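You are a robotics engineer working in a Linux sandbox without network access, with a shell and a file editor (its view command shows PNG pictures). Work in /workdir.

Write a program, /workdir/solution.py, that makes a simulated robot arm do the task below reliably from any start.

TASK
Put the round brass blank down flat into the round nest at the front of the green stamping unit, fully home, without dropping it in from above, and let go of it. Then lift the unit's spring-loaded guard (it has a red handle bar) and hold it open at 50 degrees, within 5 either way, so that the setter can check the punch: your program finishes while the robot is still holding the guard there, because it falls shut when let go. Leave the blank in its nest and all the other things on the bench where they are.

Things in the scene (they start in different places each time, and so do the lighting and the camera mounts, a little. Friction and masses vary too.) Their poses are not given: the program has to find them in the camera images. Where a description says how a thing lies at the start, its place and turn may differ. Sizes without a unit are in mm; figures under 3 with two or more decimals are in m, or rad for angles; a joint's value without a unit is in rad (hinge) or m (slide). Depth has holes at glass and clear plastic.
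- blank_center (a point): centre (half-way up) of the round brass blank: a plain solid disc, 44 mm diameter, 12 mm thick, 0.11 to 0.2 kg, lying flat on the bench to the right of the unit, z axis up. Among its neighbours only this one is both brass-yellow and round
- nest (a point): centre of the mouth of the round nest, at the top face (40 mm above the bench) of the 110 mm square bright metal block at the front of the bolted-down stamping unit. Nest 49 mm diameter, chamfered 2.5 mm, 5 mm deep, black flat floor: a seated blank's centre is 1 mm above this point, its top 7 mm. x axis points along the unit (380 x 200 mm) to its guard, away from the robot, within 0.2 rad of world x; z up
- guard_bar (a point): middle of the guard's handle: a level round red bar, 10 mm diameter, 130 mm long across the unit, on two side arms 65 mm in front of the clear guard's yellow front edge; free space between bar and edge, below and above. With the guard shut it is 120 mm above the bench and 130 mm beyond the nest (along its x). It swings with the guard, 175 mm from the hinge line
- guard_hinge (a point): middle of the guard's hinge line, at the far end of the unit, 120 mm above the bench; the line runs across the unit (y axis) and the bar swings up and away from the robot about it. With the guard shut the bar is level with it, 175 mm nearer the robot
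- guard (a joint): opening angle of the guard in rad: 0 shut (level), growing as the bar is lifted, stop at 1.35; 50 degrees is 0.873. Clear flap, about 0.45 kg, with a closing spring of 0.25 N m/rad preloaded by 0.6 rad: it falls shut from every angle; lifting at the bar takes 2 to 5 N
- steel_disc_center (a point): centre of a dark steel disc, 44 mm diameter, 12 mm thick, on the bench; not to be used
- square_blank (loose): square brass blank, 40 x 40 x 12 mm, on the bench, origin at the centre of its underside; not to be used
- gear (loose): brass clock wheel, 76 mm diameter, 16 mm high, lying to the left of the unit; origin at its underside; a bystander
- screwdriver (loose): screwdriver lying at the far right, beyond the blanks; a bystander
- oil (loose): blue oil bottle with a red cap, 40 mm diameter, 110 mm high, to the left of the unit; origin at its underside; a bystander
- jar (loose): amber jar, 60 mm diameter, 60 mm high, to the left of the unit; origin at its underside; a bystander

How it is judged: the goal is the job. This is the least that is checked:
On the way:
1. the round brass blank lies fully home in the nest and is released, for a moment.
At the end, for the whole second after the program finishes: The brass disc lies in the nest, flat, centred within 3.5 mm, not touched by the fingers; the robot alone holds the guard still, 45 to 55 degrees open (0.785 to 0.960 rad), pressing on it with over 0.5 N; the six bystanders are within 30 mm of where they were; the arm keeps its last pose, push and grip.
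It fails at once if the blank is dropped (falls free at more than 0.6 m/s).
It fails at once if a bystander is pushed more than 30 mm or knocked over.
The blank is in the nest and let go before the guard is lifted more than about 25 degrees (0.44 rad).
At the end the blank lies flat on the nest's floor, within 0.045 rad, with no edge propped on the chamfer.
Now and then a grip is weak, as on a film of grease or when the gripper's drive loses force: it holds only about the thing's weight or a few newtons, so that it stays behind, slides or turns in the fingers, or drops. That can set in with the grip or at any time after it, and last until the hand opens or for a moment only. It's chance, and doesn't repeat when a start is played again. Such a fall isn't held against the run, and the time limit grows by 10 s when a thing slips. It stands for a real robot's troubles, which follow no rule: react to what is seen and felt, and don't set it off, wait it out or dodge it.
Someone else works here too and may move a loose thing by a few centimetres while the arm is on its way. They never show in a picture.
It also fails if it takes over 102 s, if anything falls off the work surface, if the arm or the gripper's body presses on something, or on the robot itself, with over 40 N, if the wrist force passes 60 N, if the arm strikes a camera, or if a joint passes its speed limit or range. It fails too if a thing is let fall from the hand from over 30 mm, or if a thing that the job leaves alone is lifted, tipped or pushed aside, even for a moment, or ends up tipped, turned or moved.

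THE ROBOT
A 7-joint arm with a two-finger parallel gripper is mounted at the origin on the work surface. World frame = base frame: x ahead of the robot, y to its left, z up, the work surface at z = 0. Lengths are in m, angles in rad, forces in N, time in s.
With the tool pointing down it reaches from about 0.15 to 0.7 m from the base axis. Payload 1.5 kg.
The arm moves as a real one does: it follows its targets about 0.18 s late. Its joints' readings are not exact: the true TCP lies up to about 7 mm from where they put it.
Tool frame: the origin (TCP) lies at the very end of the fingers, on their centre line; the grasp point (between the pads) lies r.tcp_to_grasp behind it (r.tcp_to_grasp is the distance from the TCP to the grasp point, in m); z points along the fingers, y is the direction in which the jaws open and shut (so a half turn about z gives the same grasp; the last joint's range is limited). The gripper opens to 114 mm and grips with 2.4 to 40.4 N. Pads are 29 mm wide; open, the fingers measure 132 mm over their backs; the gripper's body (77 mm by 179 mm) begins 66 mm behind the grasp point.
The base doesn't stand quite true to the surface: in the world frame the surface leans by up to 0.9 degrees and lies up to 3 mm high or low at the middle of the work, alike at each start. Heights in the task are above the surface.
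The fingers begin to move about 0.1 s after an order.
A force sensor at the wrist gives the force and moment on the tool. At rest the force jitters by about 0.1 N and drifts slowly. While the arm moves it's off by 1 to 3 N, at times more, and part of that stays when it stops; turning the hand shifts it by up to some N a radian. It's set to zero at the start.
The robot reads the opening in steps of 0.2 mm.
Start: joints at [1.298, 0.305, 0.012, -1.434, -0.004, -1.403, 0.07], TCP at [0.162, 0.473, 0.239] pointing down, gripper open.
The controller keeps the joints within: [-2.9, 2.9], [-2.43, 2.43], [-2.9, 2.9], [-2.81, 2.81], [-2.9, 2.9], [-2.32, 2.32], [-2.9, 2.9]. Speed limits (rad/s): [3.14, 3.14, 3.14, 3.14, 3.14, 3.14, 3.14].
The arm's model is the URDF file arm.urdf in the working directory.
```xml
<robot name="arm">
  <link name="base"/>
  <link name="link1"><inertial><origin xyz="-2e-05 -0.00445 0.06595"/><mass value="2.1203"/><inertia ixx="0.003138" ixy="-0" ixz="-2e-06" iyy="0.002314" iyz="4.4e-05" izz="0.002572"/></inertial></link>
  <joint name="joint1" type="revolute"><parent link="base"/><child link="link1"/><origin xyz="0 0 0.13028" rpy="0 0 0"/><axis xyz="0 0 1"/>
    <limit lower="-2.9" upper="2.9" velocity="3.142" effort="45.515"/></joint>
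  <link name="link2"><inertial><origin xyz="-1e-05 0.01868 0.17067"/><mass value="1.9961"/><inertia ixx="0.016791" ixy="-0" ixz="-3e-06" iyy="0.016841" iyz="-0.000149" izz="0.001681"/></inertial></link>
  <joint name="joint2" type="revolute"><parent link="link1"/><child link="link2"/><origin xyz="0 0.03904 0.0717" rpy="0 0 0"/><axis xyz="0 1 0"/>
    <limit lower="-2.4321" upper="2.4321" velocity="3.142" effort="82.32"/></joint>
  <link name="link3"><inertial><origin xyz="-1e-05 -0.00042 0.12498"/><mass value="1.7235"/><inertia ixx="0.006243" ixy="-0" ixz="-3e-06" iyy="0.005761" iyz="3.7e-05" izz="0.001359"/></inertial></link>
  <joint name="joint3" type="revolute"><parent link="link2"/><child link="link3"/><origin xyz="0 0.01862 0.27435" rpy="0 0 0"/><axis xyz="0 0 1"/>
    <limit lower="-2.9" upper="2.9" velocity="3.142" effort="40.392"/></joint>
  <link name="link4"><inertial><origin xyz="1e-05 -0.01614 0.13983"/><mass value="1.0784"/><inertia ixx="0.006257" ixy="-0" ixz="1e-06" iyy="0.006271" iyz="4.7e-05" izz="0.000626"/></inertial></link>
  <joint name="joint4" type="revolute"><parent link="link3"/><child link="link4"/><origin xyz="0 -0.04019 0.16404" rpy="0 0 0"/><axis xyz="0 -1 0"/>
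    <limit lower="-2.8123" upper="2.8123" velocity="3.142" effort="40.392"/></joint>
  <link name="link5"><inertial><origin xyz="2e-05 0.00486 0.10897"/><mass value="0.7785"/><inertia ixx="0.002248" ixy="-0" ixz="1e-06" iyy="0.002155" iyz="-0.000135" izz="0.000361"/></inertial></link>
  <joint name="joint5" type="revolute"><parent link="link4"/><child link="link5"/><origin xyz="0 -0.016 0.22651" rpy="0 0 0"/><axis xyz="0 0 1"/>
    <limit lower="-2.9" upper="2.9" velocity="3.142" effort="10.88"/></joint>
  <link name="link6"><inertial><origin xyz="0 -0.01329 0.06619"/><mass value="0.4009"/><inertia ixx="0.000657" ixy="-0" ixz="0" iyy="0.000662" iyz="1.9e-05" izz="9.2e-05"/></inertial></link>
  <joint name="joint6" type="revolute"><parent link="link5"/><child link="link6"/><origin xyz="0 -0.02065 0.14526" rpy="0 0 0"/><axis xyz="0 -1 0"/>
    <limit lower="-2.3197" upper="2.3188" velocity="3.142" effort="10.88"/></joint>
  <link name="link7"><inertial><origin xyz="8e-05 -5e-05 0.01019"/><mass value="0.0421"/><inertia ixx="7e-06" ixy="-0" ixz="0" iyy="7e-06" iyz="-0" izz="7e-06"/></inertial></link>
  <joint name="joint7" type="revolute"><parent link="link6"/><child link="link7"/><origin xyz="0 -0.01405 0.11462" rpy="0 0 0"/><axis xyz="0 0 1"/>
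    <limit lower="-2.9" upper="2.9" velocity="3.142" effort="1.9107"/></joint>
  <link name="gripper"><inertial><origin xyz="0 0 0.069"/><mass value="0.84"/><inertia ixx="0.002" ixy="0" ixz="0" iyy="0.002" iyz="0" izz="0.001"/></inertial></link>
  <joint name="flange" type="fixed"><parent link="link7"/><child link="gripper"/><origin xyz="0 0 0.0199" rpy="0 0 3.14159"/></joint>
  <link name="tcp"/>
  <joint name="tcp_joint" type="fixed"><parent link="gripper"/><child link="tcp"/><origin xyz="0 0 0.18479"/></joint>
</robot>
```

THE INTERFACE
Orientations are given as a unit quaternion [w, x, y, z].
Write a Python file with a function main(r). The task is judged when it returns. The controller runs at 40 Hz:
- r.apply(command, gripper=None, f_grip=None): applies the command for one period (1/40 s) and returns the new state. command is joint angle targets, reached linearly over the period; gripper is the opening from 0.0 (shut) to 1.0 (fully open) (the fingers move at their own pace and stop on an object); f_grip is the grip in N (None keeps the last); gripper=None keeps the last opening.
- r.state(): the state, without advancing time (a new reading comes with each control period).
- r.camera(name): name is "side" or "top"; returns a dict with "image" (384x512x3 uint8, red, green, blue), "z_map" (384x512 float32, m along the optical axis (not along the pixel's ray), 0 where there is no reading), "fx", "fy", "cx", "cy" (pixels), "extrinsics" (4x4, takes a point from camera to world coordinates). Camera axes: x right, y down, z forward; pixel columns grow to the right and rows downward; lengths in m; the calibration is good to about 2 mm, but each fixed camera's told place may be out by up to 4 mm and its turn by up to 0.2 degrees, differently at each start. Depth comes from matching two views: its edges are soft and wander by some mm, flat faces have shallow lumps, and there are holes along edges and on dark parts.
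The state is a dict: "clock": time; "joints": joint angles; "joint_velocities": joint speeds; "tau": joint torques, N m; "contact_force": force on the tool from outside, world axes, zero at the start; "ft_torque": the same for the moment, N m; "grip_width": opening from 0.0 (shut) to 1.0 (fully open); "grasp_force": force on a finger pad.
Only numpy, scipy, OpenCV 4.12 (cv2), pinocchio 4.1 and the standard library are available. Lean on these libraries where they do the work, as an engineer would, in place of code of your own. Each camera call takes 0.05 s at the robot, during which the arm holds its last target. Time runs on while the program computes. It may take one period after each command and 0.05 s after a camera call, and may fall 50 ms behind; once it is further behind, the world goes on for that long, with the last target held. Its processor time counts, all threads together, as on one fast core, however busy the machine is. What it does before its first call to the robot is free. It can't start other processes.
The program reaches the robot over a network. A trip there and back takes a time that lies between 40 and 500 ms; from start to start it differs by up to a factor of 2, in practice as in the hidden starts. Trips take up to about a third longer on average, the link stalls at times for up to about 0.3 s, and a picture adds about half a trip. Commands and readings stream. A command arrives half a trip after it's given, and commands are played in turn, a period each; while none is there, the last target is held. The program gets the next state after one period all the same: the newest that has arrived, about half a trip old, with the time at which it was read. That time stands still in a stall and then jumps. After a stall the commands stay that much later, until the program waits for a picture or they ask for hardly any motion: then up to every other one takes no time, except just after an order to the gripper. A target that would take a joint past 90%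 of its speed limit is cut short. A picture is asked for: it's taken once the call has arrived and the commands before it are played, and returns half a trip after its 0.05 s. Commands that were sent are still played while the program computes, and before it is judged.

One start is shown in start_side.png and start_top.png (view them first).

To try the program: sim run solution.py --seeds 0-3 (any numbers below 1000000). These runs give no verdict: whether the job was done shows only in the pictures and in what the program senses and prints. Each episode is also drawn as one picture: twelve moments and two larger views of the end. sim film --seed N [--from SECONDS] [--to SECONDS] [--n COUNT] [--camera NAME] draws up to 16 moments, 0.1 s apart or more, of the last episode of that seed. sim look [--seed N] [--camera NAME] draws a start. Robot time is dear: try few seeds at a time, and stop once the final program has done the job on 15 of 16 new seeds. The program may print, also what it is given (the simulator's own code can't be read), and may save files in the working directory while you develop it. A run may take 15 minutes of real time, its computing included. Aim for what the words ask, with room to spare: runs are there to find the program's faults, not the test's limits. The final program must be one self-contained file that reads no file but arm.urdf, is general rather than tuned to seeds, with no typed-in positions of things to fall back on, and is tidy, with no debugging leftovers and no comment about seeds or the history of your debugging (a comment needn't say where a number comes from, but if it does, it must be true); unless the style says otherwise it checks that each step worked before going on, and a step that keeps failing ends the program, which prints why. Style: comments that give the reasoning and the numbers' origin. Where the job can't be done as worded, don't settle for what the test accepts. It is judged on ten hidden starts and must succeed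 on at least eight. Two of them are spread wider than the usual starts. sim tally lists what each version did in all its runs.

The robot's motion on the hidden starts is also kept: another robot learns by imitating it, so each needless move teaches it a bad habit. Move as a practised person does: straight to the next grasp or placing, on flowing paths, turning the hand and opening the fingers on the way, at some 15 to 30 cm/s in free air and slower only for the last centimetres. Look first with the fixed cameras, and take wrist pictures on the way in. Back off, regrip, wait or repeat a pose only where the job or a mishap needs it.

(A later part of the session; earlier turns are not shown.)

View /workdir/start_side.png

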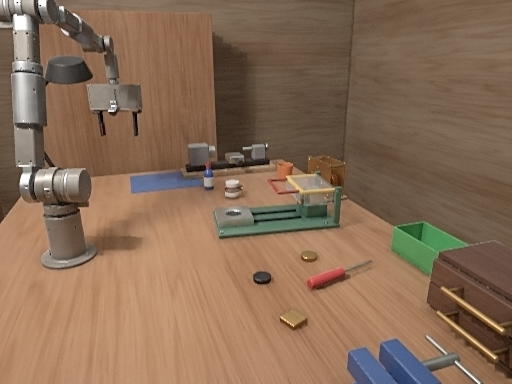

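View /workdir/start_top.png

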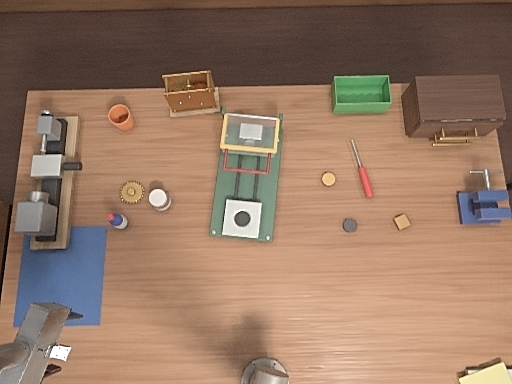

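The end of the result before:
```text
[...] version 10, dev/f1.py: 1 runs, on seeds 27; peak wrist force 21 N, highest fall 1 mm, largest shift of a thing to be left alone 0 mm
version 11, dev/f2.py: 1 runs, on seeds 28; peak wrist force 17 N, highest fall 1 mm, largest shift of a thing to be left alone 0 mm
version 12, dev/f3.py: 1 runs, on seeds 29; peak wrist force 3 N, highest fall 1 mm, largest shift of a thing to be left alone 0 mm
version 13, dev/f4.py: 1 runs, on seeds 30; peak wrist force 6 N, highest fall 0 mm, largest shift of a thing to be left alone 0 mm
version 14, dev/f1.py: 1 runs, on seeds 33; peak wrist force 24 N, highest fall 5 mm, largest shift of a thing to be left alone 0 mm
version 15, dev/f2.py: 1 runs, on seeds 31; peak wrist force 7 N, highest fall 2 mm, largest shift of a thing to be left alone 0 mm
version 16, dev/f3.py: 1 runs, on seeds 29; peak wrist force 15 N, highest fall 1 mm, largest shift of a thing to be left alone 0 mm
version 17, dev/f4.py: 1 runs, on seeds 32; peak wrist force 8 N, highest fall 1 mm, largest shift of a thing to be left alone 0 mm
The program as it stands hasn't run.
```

```bash
cd /workdir && tail -15 solution.py; cat dev/f4.py dev/fault.py; python3 - <<'E'
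import pickle,cv2,numpy as np,sys
sys.dont_write_bytecode=True
import solution as S
d=pickle.load(open('data/r_55584.pkl','rb'))
print([(p[0],round(p[2]['clock'],1)) for p in d['pics']])
tops=[p for p in d['pics'] if p[0]=='top']
v0=S.View(tops[0][1]);u=S.find_unit(v0)
v=S.View(tops[-1][1],v0.plane)
px=v.project((u.pos+.04*S.Z)[None])[0].astype(int)
a=v.image[px[1]-40:px[1]+40,px[0]-40:px[0]+40]
sides=[p for p in d['pics'] if p[0]=='side']
s0=S.View(sides[0][1]);U=S.Pose(*d['unit']);px=s0.project((U.pos+.04*S.Z)[None])[0].astype(int)
ims=[a]+[p[1]['image'][px[1]-40:px[1]+40,px[0]-40:px[0]+40] for p in sides[-2:]]
cv2.imwrite('pics/c32.png',cv2.resize(np.hstack(ims),None,fx=6,fy=6,interpolation=cv2.INTER_CUBIC)[...,::-1])
E
```

View /workdir/pics/c32.png

```text
                    self.regrip_bar()
                return self.lift_guard()
            except Mishap as mishap:
                print("mishap:", mishap)
        raise GiveUp("the guard could not be held open")


def main(r):
    try:
        job = Job(r)
        job.load_blank()
        angle = job.open_guard()
        print("done: blank in the nest, guard held at %.1f degrees" % np.degrees(angle))
    except GiveUp as reason:
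        print("stopped:", reason)
import sys;sys.path.insert(0,'/workdir/dev');sys.dont_write_bytecode=True
import fault
_m=fault.make(place=[-.005,.005,.0415])
def main(r):_m(r)
import sys;sys.path.insert(0,'/workdir/dev');sys.dont_write_bytecode=True
import rec,numpy as np
from rec import S
def make(place=None,aim=None,bar=None):
    def go(R):
        J=S.Job;carry,seat,swing=J.carry,J.seat,J.swing;st={}
        def c(j,ih):
            if place is None or 'c' in st:return carry(j,ih)
            st['c']=1;a=j.arm;rot=S.hand_rotation(j.heading);p=S.to_bench(j.unit,place)-rot@ih;h=a.target.pos
            a.follow([[*h[:2],.078],[*p[:2],.078],p],rot);a.wait(.5);a.jaws(.06);a.wait(.6);a.follow([[*p[:2],.078]]);a.jaws(0);a.wait(1)
            raise S.Mishap('injected: left at %s'%place)
        def s(j,home):
            if aim is not None and 's' not in st:st['s']=1;home=home+j.unit.rot@np.r_[aim,0]
            return seat(j,home)
        def w(j,a0,a1,until=None):
            if bar is None or 'w' in st or until is None:return swing(j,a0,a1,until)
            st['w']=1;n=[0]
            def u():
                n[0]+=1
                if n[0]==bar[0]:j.arm.jaws(*bar[1])
                if n[0]==bar[0]+14 and bar[1][0]>0:j.arm.jaws(0,15.)
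                return until()
            r=swing(j,a0,a1,u)
            if r and bar[1][0]>0:j.arm.wait(.5);j.arm.jaws(0,15.);j.arm.wait(1.2)
            return r
        J.carry,J.seat,J.swing=c,s,w;S.main(R)
    return lambda r:rec.run(r,go)
[('top', 0.4), ('side', 0.9), ('side', 5.8), ('side', 13.7), ('top', 16.0), ('side', 18.6), ('side', 21.1)]
```

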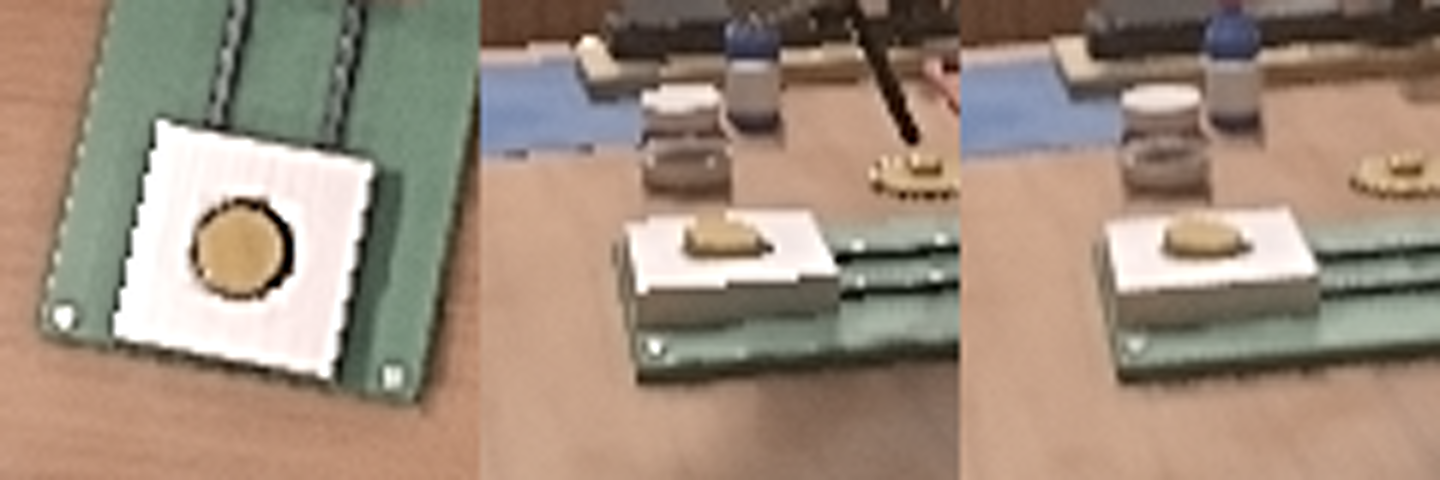

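```bash
cd /workdir && python3 - <<'E'
import sys;sys.dont_write_bytecode=True
s=open('solution.py').read()
def rep(a,b):
    global s
    assert s.count(a)==1,a
    s=s.replace(a,b)
rep("""        speed = min(speed, max(length, 0.001) * TURN_RATE / max(turning.rotvecs.max(), -turning.rotvecs.min(), 1e-6))
""","""        speed = min(speed, TURN_RATE * max(length, 0.001) / max(np.linalg.norm(turning.rotvecs), 1e-6))
""")
rep("""        if not arm.follow(way, rot, until=lambda: not self.holds_blank()):
            self.measure_hand()
""","""        if not arm.follow(way, rot, until=lambda: not self.holds_blank()):
            try:
                self.measure_hand()
            except Mishap as mishap:    # no reason to let go up here: the first measurement still holds roughly
                print("going on by feel:", mishap)
""")
rep("""    x, y, z = to_local(hand, side.points[side.valid] - error).T
    above = HOUSING[0, 2] - z[(abs(x) < 0.012) & (abs(y) > 0.036) & (abs(y) < 0.080) & (abs(z - HOUSING[0, 2]) < 0.012)]
""","""    x, y, z = to_local(hand, side.points[side.valid] - error).T
    above = HOUSING[0, 2] - z
    above = above[(abs(x) < 0.012) & (abs(y) > 0.036) & (abs(y) < 0.080) & (abs(above) < 0.012)]
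""")
rep("""SPEED, ACCELERATION, TURN_RATE = 0.28, 0.8, 0.9
""","""SPEED, ACCELERATION, TURN_RATE = 0.28, 0.8, 0.9     # m/s, m/s^2, rad/s: the pace asked for in free air
""")
open('solution.py','w').write(s)
import ast,re,collections
t=ast.parse(s)
names=collections.Counter(re.findall(r'[A-Za-z_]\w*',s))
for n in ast.walk(t):
    if isinstance(n,(ast.FunctionDef,ast.ClassDef)) and names[n.name]<2:print('unused',n.name)
    if isinstance(n,ast.Name) and isinstance(n.ctx,ast.Store) and names[n.id]<2:print('unused',n.id)
print([ (i+1,len(l)) for i,l in enumerate(s.split('\n')) if len(l)>120 or l!=l.rstrip()])
E
grep -n -i -e seed -e debug solution.py; sim run solution.py --seeds 100-103
```

```text
unused main
[]
307:        seed = crowd.argmax()
308:        centre = points[seed]
313:        crowd[distance < 1.6] = crowd[seed] = 0
seed 100: ran (15.72 s, 0.15 s of it while the program computed)
  peaks (forces smoothed over 0.04 s; joint_speed as a share of its limit): {'wrist_N': 6.35, 'joint_speed': 0.37}
  printed:
    done: blank in the nest, guard held at 51.0 degrees
seed 101: ran (19.31 s, 0.12 s of it while the program computed)
  peaks (forces smoothed over 0.04 s; joint_speed as a share of its limit): {'wrist_N': 5.88, 'joint_speed': 0.31}
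  printed:
    done: blank in the nest, guard held at 51.5 degrees
seed 102: ran (18.07 s, 0.2 s of it while the program computed)
  peaks (forces smoothed over 0.04 s; joint_speed as a share of its limit): {'wrist_N': 6.01, 'joint_speed': 0.29}; upsets: ['blank was moved 26 mm at 4.2 s']
  printed:
    done: blank in the nest, guard held at 51.5 degrees
seed 103: ran (15.97 s, 0.05 s of it while the program computed)
  peaks (forces smoothed over 0.04 s; joint_speed as a share of its limit): {'wrist_N': 6.56, 'joint_speed': 0.36}; upsets: ['blank was moved 18 mm at 3.3 s']
  printed:
    done: blank in the nest, guard held at 51.5 degrees
seed 100 drawn, picture: /workdir/pics/film_75_100.png
seed 101 drawn, picture: /workdir/pics/film_75_101.png
seed 102 drawn, picture: /workdir/pics/film_75_102.png
seed 103 drawn, picture: /workdir/pics/film_75_103.png
4 run
```

View /workdir/pics/film_75_102.png

```bash
cd /workdir && sim run solution.py --seeds 104-109
```

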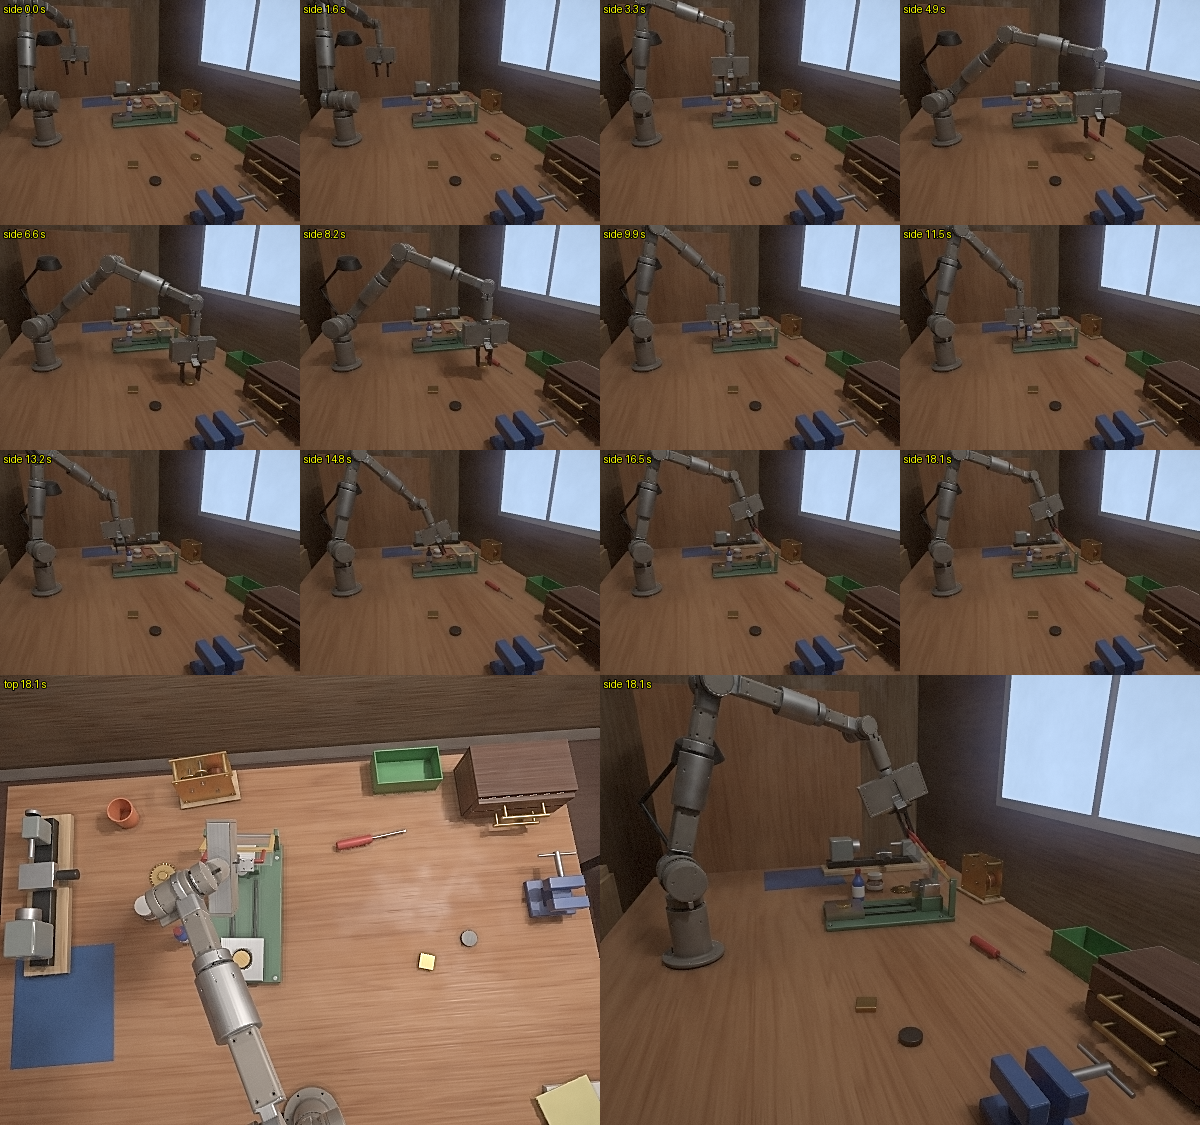

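```text
seed 104: ran (25.27 s, 0.11 s of it while the program computed)
  peaks (forces smoothed over 0.04 s; joint_speed as a share of its limit): {'wrist_N': 5.62, 'joint_speed': 0.33}
  printed:
    mishap: the blank is not seen in the nest
    done: blank in the nest, guard held at 51.5 degrees
seed 105: ran (19.63 s, 0.07 s of it while the program computed)
  peaks (forces smoothed over 0.04 s; joint_speed as a share of its limit): {'wrist_N': 6.35, 'joint_speed': 0.35}; upsets: ['blank was moved 29 mm at 5.0 s']
  printed:
    done: blank in the nest, guard held at 51.0 degrees
seed 106: ran (17.81 s, 0.08 s of it while the program computed)
  peaks (forces smoothed over 0.04 s; joint_speed as a share of its limit): {'wrist_N': 9.23, 'joint_speed': 0.3}
  printed:
    done: blank in the nest, guard held at 51.0 degrees
seed 107: ran (18.43 s, 0.18 s of it while the program computed)
  peaks (forces smoothed over 0.04 s; joint_speed as a share of its limit): {'wrist_N': 12.44, 'joint_speed': 0.36}
  printed:
    done: blank in the nest, guard held at 50.5 degrees
seed 108: ran (16.61 s, 0.07 s of it while the program computed)
  peaks (forces smoothed over 0.04 s; joint_speed as a share of its limit): {'wrist_N': 5.62, 'joint_speed': 0.43}; upsets: ['blank was moved 27 mm at 3.6 s']
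  printed:
    done: blank in the nest, guard held at 50.5 degrees
seed 109: ran (16.56 s, 0.13 s of it while the program computed)
  peaks (forces smoothed over 0.04 s; joint_speed as a share of its limit): {'wrist_N': 5.48, 'joint_speed': 0.38}
  printed:
    done: blank in the nest, guard held at 51.5 degrees
seed 104 drawn, picture: /workdir/pics/film_81_104.png
seed 105 drawn, picture: /workdir/pics/film_81_105.png
seed 106 drawn, picture: /workdir/pics/film_81_106.png
seed 107 drawn, picture: /workdir/pics/film_81_107.png
seed 108 drawn, picture: /workdir/pics/film_81_108.png
seed 109 drawn, picture: /workdir/pics/film_81_109.png
6 run
```

View /workdir/pics/film_81_104.png

```bash
cd /workdir && sim run dev/rec.py --seeds 104 | grep -v -e drawn -e printed
```

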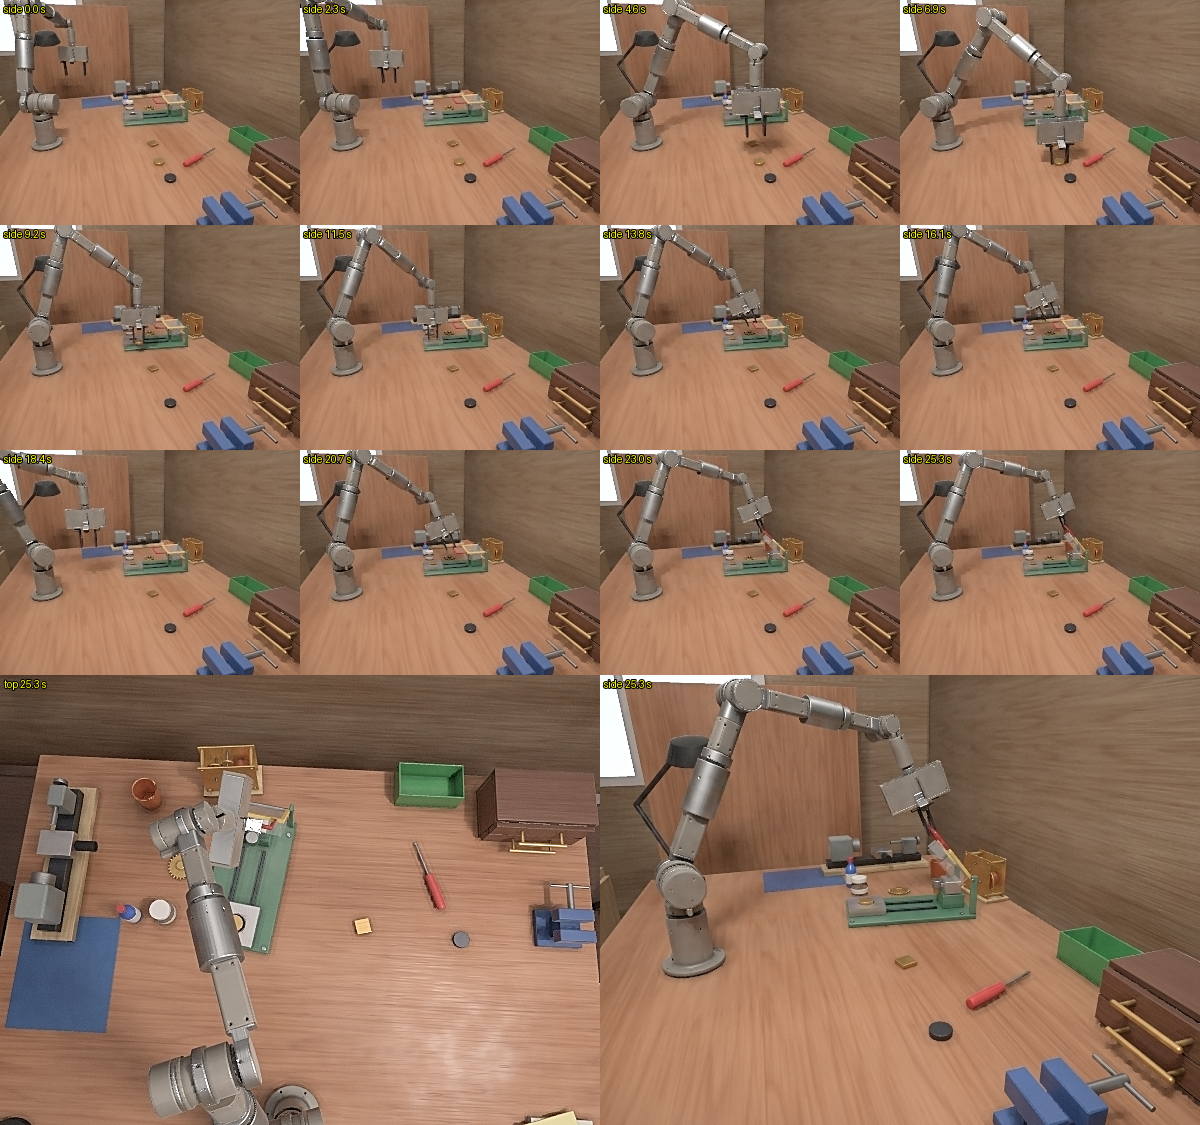

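```text
seed 104: ran (23.22 s)
  peaks (forces smoothed over 0.04 s; joint_speed as a share of its limit): {'wrist_N': 6.35, 'joint_speed': 0.33}
      0.8 survey [ 455.6 -322.8    0. ] unit [464.  172.1   0. ] -0.16 1
      5.5 measure_hand [ 0.4  4.3 -0.9]
      6.9 pick [-0.3 -0.   6.7] yaw -0.15 w 42.5 F 30.0
    mishap: the blank slipped out of the fingers
     10.6 measure_hand [ 1.2  5.6 -0.9]
     12.1 pick [ 0.5 -0.   6.7] yaw -0.15 w 42.5 F 30.0
     15.4 measure_hand [-2.8  4.   0.3]
     16.8 seat True [1.2 0.5 0.6] gf 30.0
     19.5 blank_is_seated True [-0.7 -2.6] F [0.4 0.4 1.7] w 9.6
     21.6 lift_guard kin 51.4 F [-5.6 -1.  -0.4] w 9.6 15.0
    done: blank in the nest, guard held at 50.5 degrees
    rec 17090
1 run
```

```bash
cd /workdir && cat > dev/c6.py <<'E'
import pickle,cv2,numpy as np,sys,glob
sys.dont_write_bytecode=True;sys.path.insert(0,'/workdir')
import solution as S
np.set_printoptions(precision=2,suppress=True,linewidth=200)
rows=[]
for f in sorted(glob.glob('data/r_*.pkl')):
    d=pickle.load(open(f,'rb'))
    P=d['pics'];t=S.View(P[0][1]);s0=S.View(P[1][1])
    try:U=S.unit_from_side(s0,S.find_unit(t))
    except Exception as e:print(f,e);continue
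    gb=[i for n,i in d['marks'] if n=='grip_bar']
    if not gb:continue
    after=[p for p in P if p[0]=='side' and p[3]>=gb[-1]]
    out=[]
    for tag,p in [('E',P[1])]+[('S',p) for p in after[:2]]:
        v=S.View(p[1],s0.plane);fl=S.Pose(U.pos+S.NEST_FLOOR*S.Z,np.eye(3))
        g=v.depth_error(S.to_bench(fl,S.arcs(0.011,S.BLANK_HEIGHT,count=3).reshape(-1,3)))
        c=np.median(v.colour(v.project(fl.pos+.012*S.Z+S.arcs(0.008,0.0,count=2).reshape(-1,3))),axis=0)
        off=S.offset_in_nest(v,U,.043)*1e3
        out.append('%s gap %5.1f(%2d) b/g %.2f g/r %.2f g %3d off %5.1f %5.1f'%(tag,np.median(g)*1e3 if len(g) else 0,len(g),c[2]/c[1],c[1]/c[0],c[1],off[0],off[1]))
    print(f[7:12],' | '.join(out))
E
python3 dev/c6.py
```

```text
01271 E gap  28.6(23) b/g 0.98 g/r 0.92 g 151 off   0.9  18.8 | S gap   5.4(24) b/g 0.75 g/r 0.81 g 123 off  -1.2   0.1 | S gap   2.8(24) b/g 0.76 g/r 0.81 g 123 off  -1.2   0.3
06823 E gap  27.4(24) b/g 0.97 g/r 0.96 g 164 off -22.2   7.5 | S gap   3.8(24) b/g 0.75 g/r 0.82 g 144 off  -1.2  -5.4 | S gap   3.7(24) b/g 0.75 g/r 0.82 g 147 off  -1.4  -6.5
17090 E gap  26.1(24) b/g 0.98 g/r 0.95 g 165 off  10.9  30.4 | S gap   6.8(24) b/g 0.73 g/r 0.79 g 108 off  -0.7  -2.6 | S gap   5.4(24) b/g 0.73 g/r 0.80 g 110 off  -0.4  -1.8
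20831 E gap  24.3(24) b/g 0.97 g/r 0.97 g 177 off   4.8  30.3 | S gap   1.6(24) b/g 0.70 g/r 0.81 g 102 off   1.7   3.6 | S gap   0.4(24) b/g 0.71 g/r 0.81 g 103 off  -0.4   0.1
24381 E gap  27.1(24) b/g 0.99 g/r 0.96 g 166 off  -0.0  28.2 | S gap   1.5(24) b/g 0.72 g/r 0.80 g 130 off  -0.9  -2.5 | S gap  -1.7(24) b/g 0.72 g/r 0.81 g 133 off  -0.9  -2.5
39219 E gap  28.7(24) b/g 0.97 g/r 0.94 g 183 off   3.3  13.4 | S gap   6.6(24) b/g 0.78 g/r 0.85 g 159 off  -2.2  -2.2 | S gap   0.3(24) b/g 0.79 g/r 0.85 g 161 off  -2.2  -2.2
55584 E gap  27.5(24) b/g 0.98 g/r 0.97 g 236 off  -0.5  12.2 | S gap  -2.7(24) b/g 0.78 g/r 0.86 g 178 off  -2.4   3.2 | S gap   1.4(24) b/g 0.78 g/r 0.86 g 178 off  -2.4   2.8
68370 E gap  28.0(21) b/g 0.99 g/r 0.99 g 233 off  -6.0   4.2 | S gap  -2.4(24) b/g 0.81 g/r 0.93 g 234 off  -0.8  -3.6 | S gap  -1.5(24) b/g 0.81 g/r 0.93 g 234 off  -0.8  -3.6
72177 E gap  24.3(24) b/g 0.95 g/r 0.95 g 105 off  -7.8  27.3 | S gap  -0.3(24) b/g 0.69 g/r 0.80 g  75 off   0.3   2.3 | S gap   1.5(24) b/g 0.69 g/r 0.80 g  76 off   0.2  -1.8
73264 E gap  31.9(24) b/g 0.95 g/r 0.94 g 159 off -15.7  11.6 | S gap   5.1(24) b/g 0.72 g/r 0.79 g 118 off  -2.0  -6.5 | S gap   6.8(24) b/g 0.71 g/r 0.79 g 120 off  -1.5  -2.5
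75425 E gap  24.6(24) b/g 0.96 g/r 0.97 g 177 off  -5.9  27.0 | S gap  -1.6(24) b/g 0.75 g/r 0.84 g 166 off  -0.5  -1.4 | S gap   2.4(24) b/g 0.75 g/r 0.84 g 167 off  -0.5   0.8
76932 E gap  23.6(24) b/g 0.95 g/r 0.94 g  99 off -15.6  17.7 | S gap  -0.9(24) b/g 0.67 g/r 0.75 g  86 off   0.5  -2.4 | S gap  -2.7(24) b/g 0.67 g/r 0.74 g  87 off   0.7  -1.9
83883 E gap  24.9(24) b/g 0.98 g/r 0.96 g 185 off   4.3  20.0 | S gap   6.9(24) b/g 0.66 g/r 0.76 g  85 off   1.2   1.4 | S gap   4.6(24) b/g 0.71 g/r 0.80 g 107 off   0.2  -2.9
92133 E gap  24.6(24) b/g 0.98 g/r 0.98 g 168 off -12.6  26.5 | S gap   0.4(24) b/g 0.64 g/r 0.78 g  81 off  -2.4  -4.3 | S gap   4.9(24) b/g 0.64 g/r 0.78 g  82 off  -2.3  -1.5
92169 E gap  25.0(24) b/g 0.96 g/r 0.92 g 167 off   5.5  31.0 | S gap   3.8(24) b/g 0.70 g/r 0.76 g 114 off  -2.1   4.9 | S gap   0.5(24) b/g 0.74 g/r 0.79 g 133 off  -3.4   2.0
96421 E gap  28.6(24) b/g 1.03 g/r 0.96 g 157 off -16.8   7.4 | S gap   3.5(24) b/g 0.74 g/r 0.81 g 104 off  -1.6 -10.8 | S gap   8.5(24) b/g 0.77 g/r 0.82 g 108 off  -2.4 -11.6
```

```bash
cd /workdir && cat > dev/c7.py <<'E'
import pickle,cv2,numpy as np,sys,glob
sys.dont_write_bytecode=True;sys.path.insert(0,'/workdir')
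import solution as S
for f in sorted(glob.glob('data/r_*.pkl')):
    d=pickle.load(open(f,'rb'))
    P=d['pics'];t=S.View(P[0][1]);s0=S.View(P[1][1]);tu=S.find_unit(t);U=S.unit_from_side(s0,tu)
    b,o=S.find_blank(t,tu);out=[]
    for v in (s0,S.View(P[2][1],s0.plane)):
      for tag,p in [('B',b.pos)]+[('Q',q) for q in o]+[('none',b.pos+[0,.045,0])]:
        p=p+U.pos-tu.pos
        g=v.depth_error(p+S.arcs(0.011,S.BLANK_HEIGHT,count=3).reshape(-1,3))
        c=np.median(v.colour(v.project(p+.012*S.Z+S.arcs(0.008,0.0,count=2).reshape(-1,3))),axis=0)
        out.append('%s %5.1f %.2f'%(tag,np.median(g)*1e3 if len(g) else 0,c[2]/c[1]))
    print(f[7:12],' | '.join(out))
E
python3 dev/c7.py
```

```text
01271 B  -1.2 0.65 | Q   1.8 0.66 | none  25.7 0.76 | B   5.8 0.67 | Q  -0.6 0.65 | none  24.6 0.76
05530 B  -0.2 0.65 | Q   0.9 0.65 | none  24.1 0.77 | B  -0.9 0.65 | Q   0.3 0.65 | none  25.6 0.76
06823 B   0.1 0.66 | Q  -0.1 0.65 | none  24.5 0.77 | B  -0.3 0.66 | Q   0.3 0.65 | none  23.9 0.78
17090 B  -0.9 0.62 | Q   0.1 0.64 | none  22.3 0.75 | B   0.9 0.63 | Q -12.7 0.65 | none  20.6 0.73
20831 B  -0.4 0.64 | Q   0.1 0.64 | none  23.6 0.76 | B   0.2 0.64 | Q  -0.3 0.64 | none  23.2 0.76
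24381 B   0.4 0.64 | Q  -1.3 0.66 | none  21.2 0.78 | B   2.9 0.60 | Q -265.6 0.92 | none  13.6 0.78
34455 B  -0.8 0.64 | Q  -0.1 0.66 | none  21.6 0.75 | B  -0.3 0.63 | Q -258.6 0.92 | none  21.7 0.75
39219 B   2.1 0.79 | Q   0.4 0.76 | none  22.7 0.76 | B   1.4 0.77 | Q   2.4 0.76 | none  18.5 0.76
45904 B  -0.2 0.67 | Q   2.9 0.67 | none  24.4 0.80 | B  13.8 0.77 | Q  -1.5 0.66 | none  23.7 0.80
55584 B   0.7 0.69 | Q   0.2 0.70 | none  28.1 0.80 | B  -0.7 0.69 | Q  -0.9 0.70 | none  26.6 0.80
68370 B  -1.6 0.71 | Q   0.9 0.70 | none  17.6 0.82 | B  19.0 0.80 | Q   0.5 0.69 | none  10.5 0.81
72177 B  -2.0 0.63 | Q  -3.6 0.61 | none  25.8 0.74 | B   1.6 0.64 | Q   0.5 0.62 | none  24.9 0.73
73264 B  -2.3 0.67 | Q  -2.6 0.64 | none  20.1 0.80 | B  -0.9 0.67 | Q  -4.0 0.69 | none  15.8 0.80
75425 B  -1.0 0.76 | Q  -1.2 0.69 | none  23.1 0.86 | B  -0.3 0.75 | Q  -0.5 0.69 | none  21.4 0.87
76932 B   1.5 0.61 | Q   0.1 0.61 | none  18.0 0.73 | B  -0.4 0.62 | Q   0.3 0.62 | none  15.4 0.73
83883 B  -1.9 0.63 | Q   1.3 0.64 | none  23.8 0.76 | B  14.5 0.65 | Q -137.6 0.65 | none  23.7 0.77
92133 B   0.0 0.60 | Q  -1.2 0.62 | none  23.6 0.77 | B  -0.7 0.61 | Q  -0.7 0.62 | none  22.8 0.78
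92169 B  -0.3 0.65 | Q   3.0 0.66 | none  21.5 0.79 | B  22.1 0.78 | Q   3.7 0.66 | none  20.8 0.79
96421 B   1.3 0.65 | Q   4.1 0.64 | none  29.2 0.75 | B  -0.2 0.66 | Q   2.4 0.64 | none  32.2 0.70
```

```bash
cd /workdir && python3 - <<'E'
s=open('solution.py').read()
def rep(a,b):
    global s
    assert s.count(a)==1,a
    s=s.replace(a,b)
rep('''    def shows_brass(self, point):
        ring = point + arcs(0.008, 0.0, count=2).reshape(-1, 3)
        return is_brass(np.median(self.colour(self.project(ring)), axis=0))
''','''    def colour_around(self, point):
        ring = point + arcs(0.008, 0.0, count=2).reshape(-1, 3)
        return np.median(self.colour(self.project(ring)), axis=0)
''')
rep('''        if broad and alone and view.shows_brass(centre) and not any(near(centre, p.mean(axis=0)) for p in patches):
''','''        solid = is_brass(view.colour_around(centre))
        if broad and alone and solid and not any(near(centre, p.mean(axis=0)) for p in patches):
''')
rep('''        return abs(self.depth_gap(pose)) < 0.009 and self.side.shows_brass(to_bench(pose, BLANK_HEIGHT * Z))
''','''        return abs(self.depth_gap(pose)) < 0.009 and is_brass(self.side.colour_around(to_bench(pose, BLANK_HEIGHT * Z)))
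''')
rep('''        camera looks along y at a low angle, so shading alone shifts y by up to 10 mm."""
        off = abs(offset_in_nest(self.side, self.unit, BLOCK_TOP + 0.003))  # middle of what stands proud
        return off[0] < 0.005 and off[1] < 0.014 and self.sees_blank(Pose(self.floor, np.eye(3)))
''','''        camera looks along y at a low angle, so shading alone shifts y by up to 12 mm."""
        off = abs(offset_in_nest(self.side, self.unit, BLOCK_TOP + 0.003))  # middle of what stands proud
        _, green, blue = self.side.colour_around(self.floor + BLANK_HEIGHT * Z)
        # Half way between a full nest and an empty one, as measured: depth gaps of up to 9 mm
        # against 24 mm and more, blue over green of up to 0.81 against 0.95 and more.
        full = abs(self.depth_gap(Pose(self.floor, np.eye(3)))) < 0.0165 and blue < 0.88 * green
        return full and off[0] < 0.006 and off[1] < 0.018
''')
rep('''        return abs(self.depth_gap(pose)) < 0.009 and is_brass(self.side.colour_around(to_bench(pose, BLANK_HEIGHT * Z)))
''','''        face = to_bench(pose, BLANK_HEIGHT * Z)
        return abs(self.depth_gap(pose)) < 0.009 and is_brass(self.side.colour_around(face))
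''')
rep("seed = crowd.argmax()\n        centre = points[seed]","densest = crowd.argmax()\n        centre = points[densest]")
rep("crowd[seed] = 0","crowd[densest] = 0")
open('solution.py','w').write(s)
print([ (i+1,len(l)) for i,l in enumerate(s.split('\n')) if len(l)>120])
E
grep -n shows_brass solution.py; sim run solution.py --seeds 200-207
```

```text
[]
seed 200: ran (16.67 s, 0.07 s of it while the program computed)
  peaks (forces smoothed over 0.04 s; joint_speed as a share of its limit): {'wrist_N': 5.94, 'joint_speed': 0.3}
  printed:
    done: blank in the nest, guard held at 50.5 degrees
seed 201: ran (17.52 s, 0.08 s of it while the program computed)
  peaks (forces smoothed over 0.04 s; joint_speed as a share of its limit): {'wrist_N': 6.07, 'joint_speed': 0.36}
  printed:
    done: blank in the nest, guard held at 51.0 degrees
seed 202: ran (18.72 s, 0.08 s of it while the program computed)
  peaks (forces smoothed over 0.04 s; joint_speed as a share of its limit): {'wrist_N': 11.38, 'joint_speed': 0.39}
  printed:
    done: blank in the nest, guard held at 52.5 degrees
seed 203: ran (17.52 s, 0.08 s of it while the program computed)
  peaks (forces smoothed over 0.04 s; joint_speed as a share of its limit): {'wrist_N': 7.2, 'joint_speed': 0.3}; upsets: ['blank was moved 23 mm at 4.4 s']
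  printed:
    done: blank in the nest, guard held at 51.5 degrees
seed 204: ran (17.22 s, 0.1 s of it while the program computed)
  peaks (forces smoothed over 0.04 s; joint_speed as a share of its limit): {'wrist_N': 5.29, 'joint_speed': 0.34}
  printed:
    done: blank in the nest, guard held at 50.5 degrees
seed 205: ran (19.17 s, 0.06 s of it while the program computed)
  peaks (forces smoothed over 0.04 s; joint_speed as a share of its limit): {'wrist_N': 8.15, 'joint_speed': 0.3}; upsets: ['blank was moved 21 mm at 4.8 s']
  printed:
    done: blank in the nest, guard held at 50.0 degrees
seed 206: ran (22.32 s, 0.2 s of it while the program computed)
  peaks (forces smoothed over 0.04 s; joint_speed as a share of its limit): {'wrist_N': 10.16, 'joint_speed': 0.32}; upsets: ['blank was moved 22 mm at 4.2 s']
  printed:
    mishap: the blank slipped out of the fingers
    done: blank in the nest, guard held at 51.0 degrees
seed 207: ran (23.69 s, 0.07 s of it while the program computed)
  peaks (forces smoothed over 0.04 s; joint_speed as a share of its limit): {'wrist_N': 5.38, 'joint_speed': 0.43}; upsets: ['blank was moved 16 mm at 3.9 s']
  printed:
    mishap: the blank slipped out of the fingers
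    done: blank in the nest, guard held at 51.0 degrees
seed 200 drawn, picture: /workdir/pics/film_90_200.png
seed 201 drawn, picture: /workdir/pics/film_90_201.png
seed 202 drawn, picture: /workdir/pics/film_90_202.png
seed 203 drawn, picture: /workdir/pics/film_90_203.png
seed 204 drawn, picture: /workdir/pics/film_90_204.png
seed 205 drawn, picture: /workdir/pics/film_90_205.png
seed 206 drawn, picture: /workdir/pics/film_90_206.png
seed 207 drawn, picture: /workdir/pics/film_90_207.png
8 run
```

View /workdir/pics/film_90_206.png

View /workdir/pics/film_90_207.png

```bash
cd /workdir && cat dev/tr.py; python3 dev/tr.py 17090 6.4 8.2 2; sim film --seed 207 --from 6.5 --to 9.5 --n 12 --camera side;  sim film --seed 206 --from 6.5 --to 9.5 --n 12 --camera side
```

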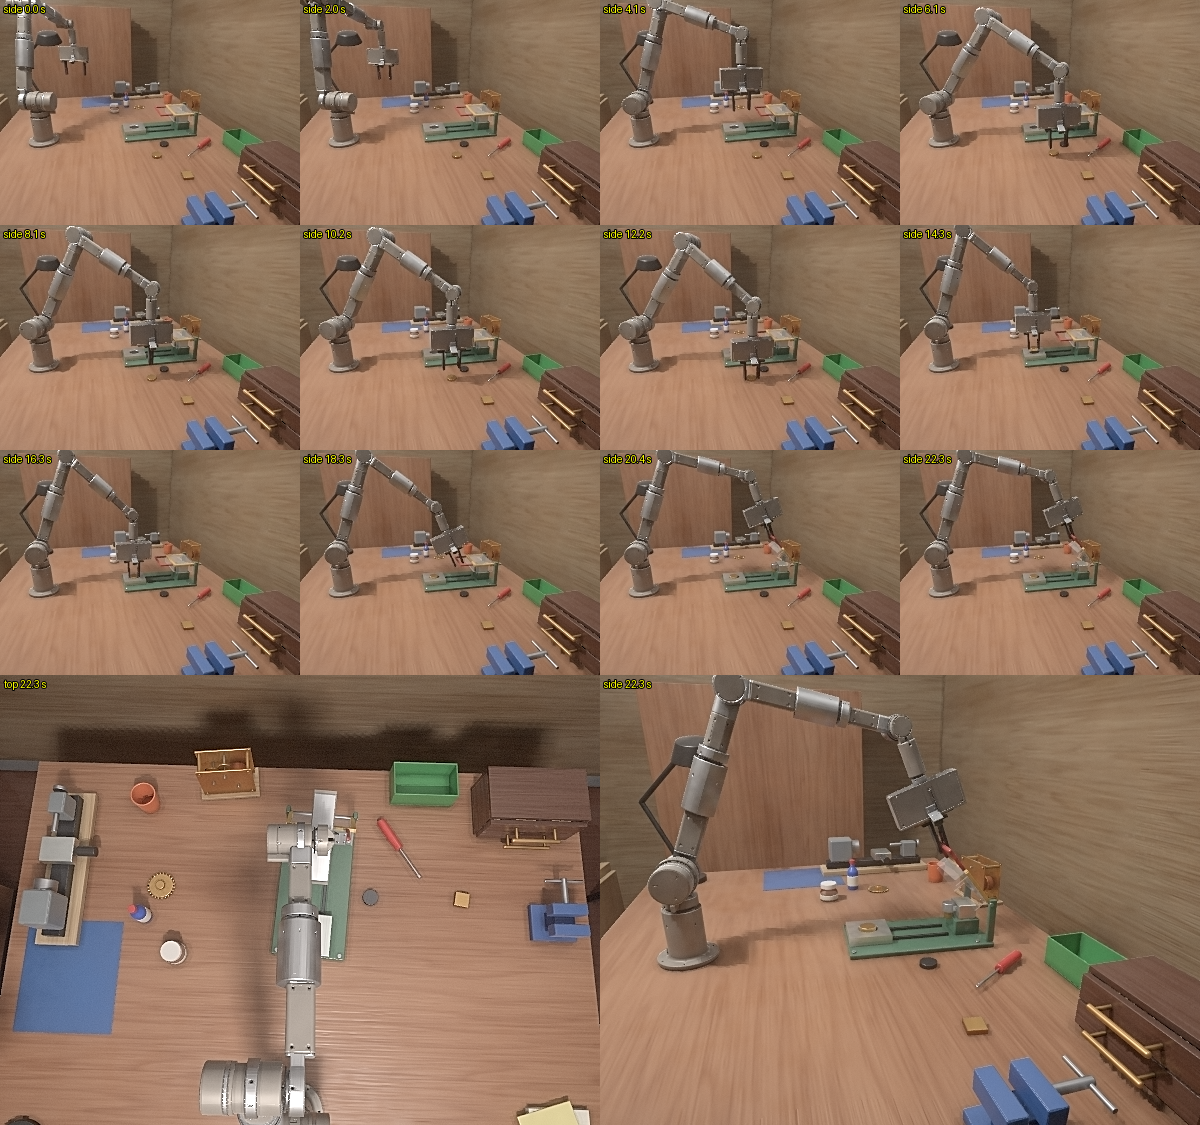

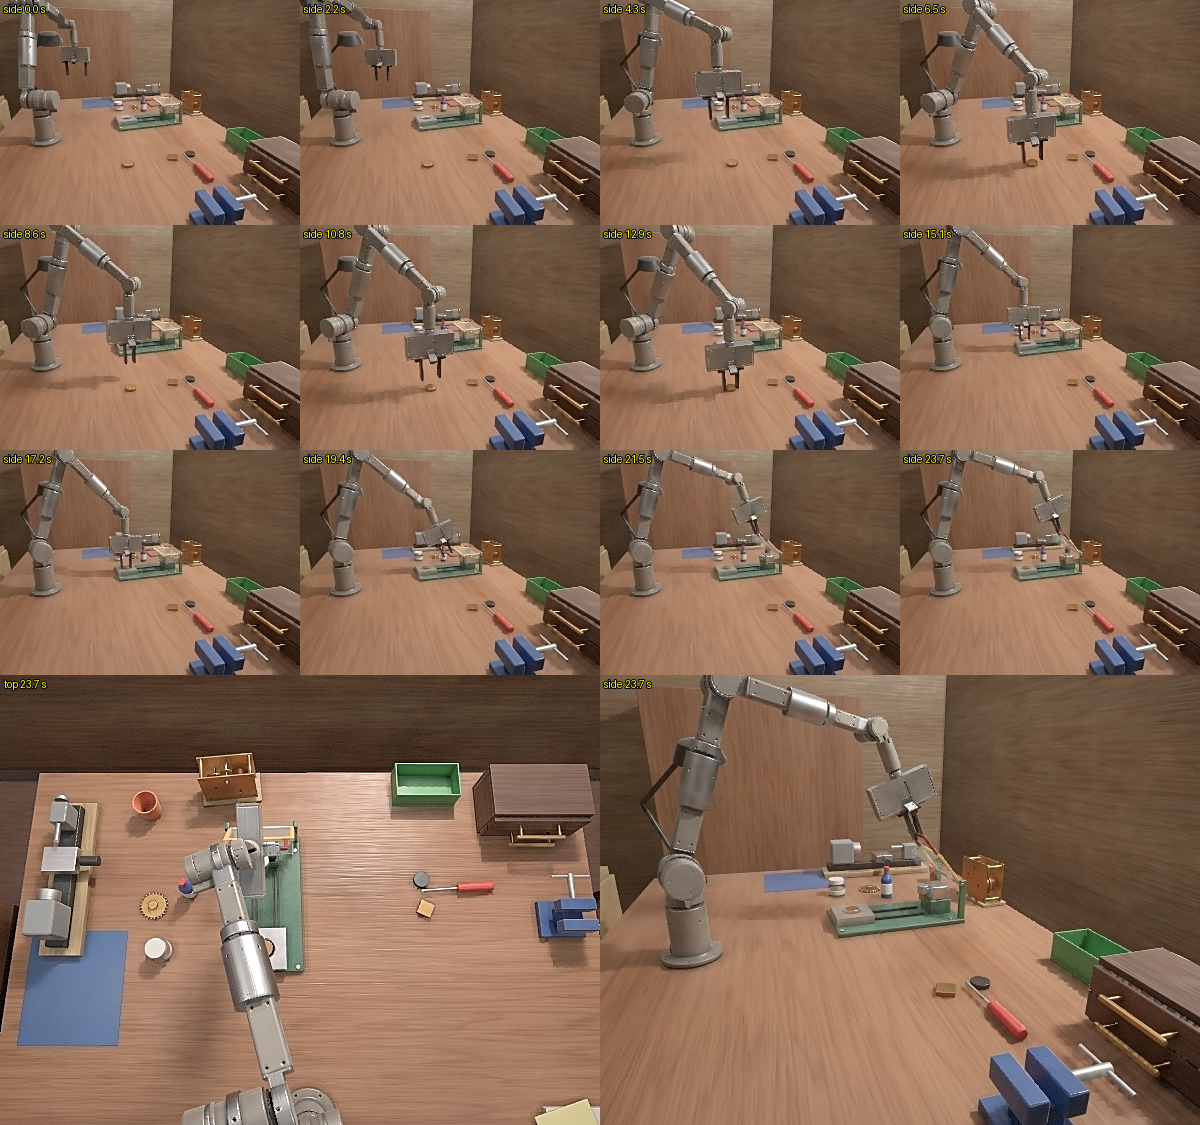

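```text
import sys,pickle;sys.path.insert(0,'.');from solution import *
np.set_printoptions(precision=1,suppress=True,linewidth=200,sign=' ')
d=pickle.load(open('data/r_%s.pkl'%sys.argv[1],'rb'));t0,t1,st=float(sys.argv[2]),float(sys.argv[3]),int(sys.argv[4])
class R:
    def state(s):return d['log'][0][2]
a=Arm(R());a.base=Pose(*d['base']);u=Pose(*d['unit']);mk={}
for n,i in d['marks']:mk.setdefault(i,[]).append(n)
f=lambda v:' '.join('%6.1f'%x for x in v)
for i,(q,k,s) in enumerate(d['log']):
    if t0<=s['clock']<=t1 and(i%st==0 or i in mk):
        print('%.2f'%s['clock'],f(to_local(u,a.kinematics(q).pos)*1e3),'|',f(to_local(u,a.kinematics(s['joints']).pos)*1e3),'|',f(s['contact_force']@u.rot),'|',f(s['ft_torque']@u.rot*100),'| %.1f %.1f'%(s['grip_width']*114,s['grasp_force']),*mk.get(i,[]))
6.42   68.9 -493.9    7.4 |   68.1 -494.8   17.5 |    0.3   -0.2    0.6 |   -0.4    3.1    0.4 | 59.9 0.0
6.46   68.9 -493.9    7.4 |   68.0 -495.0   15.4 |   -0.5   -0.5    0.1 |   -0.7    2.8   -1.2 | 59.9 0.0
6.53   68.9 -493.9    7.4 |   68.1 -495.2   12.1 |   -0.9   -0.3    0.3 |    0.3    2.8   -1.7 | 59.9 0.0
6.59   68.9 -493.9    7.4 |   68.1 -495.1   10.2 |    0.1   -0.4    0.5 |   -1.0    0.1    0.2 | 59.9 0.0
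6.64   68.9 -493.9    7.4 |   68.2 -494.9    9.0 |   -0.2   -0.2    0.1 |    0.8    2.1   -0.6 | 59.9 0.0
6.68   68.9 -493.9    7.4 |   68.4 -494.7    8.5 |   -0.2    0.3    0.2 |   -0.6    3.1   -0.1 | 59.9 0.0
6.74   68.9 -493.9    7.4 |   68.6 -494.4    8.0 |   -0.1    0.6    0.1 |    0.5    2.8   -0.2 | 59.2 0.0
6.79   68.9 -493.9    7.4 |   68.8 -494.1    7.8 |   -0.0    0.3   -0.1 |   -0.9    1.8   -0.0 | 55.4 0.0
6.83   68.9 -493.9    7.4 |   68.9 -493.9    7.7 |   -0.1   -0.1    0.3 |    0.2    1.7   -0.7 | 51.4 0.0
6.89   68.9 -493.9    7.4 |   69.1 -493.6    7.6 |   -0.2    0.0    0.1 |   -0.5    1.1   -0.6 | 45.2 0.0
6.94   68.9 -493.9    7.4 |   69.3 -493.5    7.6 |   -0.1   -0.2   -0.1 |   -7.8    2.4   -1.3 | 42.5 30.0
6.96   68.9 -493.9    7.6 |   69.3 -493.4    7.6 |   -0.1    0.0    0.4 |   -4.3    1.4   -0.4 | 42.5 30.0 carry
7.01   68.9 -493.9    8.6 |   69.3 -493.4    7.6 |   -0.3    0.1    0.3 |   -1.4    0.8    0.2 | 42.5 30.0
7.08   68.9 -493.9   11.4 |   69.3 -493.4    7.6 |   -0.3    0.1    0.3 |   -2.6    0.1   -1.7 | 42.5 30.0
7.14   68.9 -493.9   16.1 |   69.3 -493.4    7.6 |   -0.2    0.2    0.2 |   -0.2    1.1   -0.8 | 43.1 9.4
7.19   68.9 -493.9   22.8 |   69.3 -493.4    7.6 |   -0.2    0.0    0.2 |   -1.7    0.6    0.3 | 43.6 3.4
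7.24   68.8 -493.8   31.5 |   69.3 -493.4    7.6 |   -0.3    0.0    0.3 |    0.3    2.4   -1.9 | 43.6 2.9
7.29   68.7 -492.8   42.1 |   69.3 -493.4    7.6 |   -0.3    0.1    0.2 |   -0.1    0.4   -1.8 | 43.6 2.9
7.34   68.2 -489.4   54.2 |   69.3 -493.4    7.6 |   -0.2   -0.1    0.2 |   -3.1    3.1    0.3 | 43.6 2.9
7.39   67.2 -482.2   65.6 |   69.3 -493.3    7.5 |   -0.2    0.0    0.2 |   -1.8   -0.0   -1.3 | 43.6 2.9
7.44   65.7 -471.0   73.7 |   69.2 -493.3    7.5 |    0.7   -0.3    0.5 |   -5.6  -10.9    0.8 | 43.6 2.9
7.49   63.8 -457.8   77.8 |   67.8 -492.6    7.6 |    1.0   -0.3   -0.0 |   -3.7   -8.5    2.3 | 43.6 2.9
7.54   61.9 -444.0   78.9 |   65.7 -491.5    9.2 |   -0.4   -0.1   -1.3 |    1.5    0.7    1.5 | 43.4 2.9
7.58   59.9 -430.1   78.9 |   65.0 -491.1   11.9 |   -0.0    0.4   -1.2 |    1.6    1.7    0.0 | 40.9 0.0
7.63   59.0 -423.2   78.9 |   64.7 -491.4   19.8 |    0.4   -0.4   -0.7 |    1.0    2.4   -1.1 | 27.7 0.0 recover_blank
7.68   59.0 -423.2   78.9 |   65.4 -491.9   28.7 |    0.7   -1.8   -0.6 |   -2.0   -0.5   -0.1 | 16.3 0.0
7.73   59.0 -423.2   78.9 |   65.1 -491.8   38.9 |    0.9   -0.8   -0.3 |   -3.5   -2.8   -0.7 | 6.3 0.0
7.78   59.0 -423.2   78.9 |   63.1 -490.5   49.4 |   -0.3   -0.9    0.2 |  -16.2    5.3   -0.0 | 2.2 0.0
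7.83   59.0 -423.2   78.9 |   62.6 -485.0   59.5 |   -0.4    0.2    1.6 |  -13.3    8.6   -1.0 | 0.7 0.0
7.89   59.0 -423.2   78.9 |   63.8 -474.2   68.3 |    2.7   -0.5    0.9 |  -14.7   -0.7    1.7 | 0.4 0.0
7.93   59.0 -423.2   78.9 |   63.5 -462.6   72.0 |    1.1    0.2    0.4 |   -4.3    3.7   -1.9 | 0.4 0.0
7.98   59.0 -423.2   78.9 |   62.5 -448.3   74.8 |   -0.4   -1.2    1.4 |   -4.6    3.1   -0.2 | 0.4 0.0
8.05   59.0 -423.2   78.9 |   60.2 -433.3   76.5 |   -0.8    1.3    0.6 |   11.3    7.9   -0.2 | 2.9 0.0
8.10   59.0 -423.2   78.9 |   59.7 -430.1   77.4 |   -1.0   -1.1    0.7 |   -6.1    4.6    1.1 | 7.4 0.0
8.14   59.0 -423.2   78.9 |   59.2 -427.6   77.8 |   -0.3    0.2    1.1 |    1.5    4.6   -1.5 | 11.8 0.0
8.19   59.0 -423.2   78.9 |   59.1 -425.5   77.9 |    0.5    0.2    0.5 |    5.4    0.3   -0.7 | 17.2 0.0
picture: /workdir/pics/part_1_207.png
picture: /workdir/pics/part_2_206.png
```

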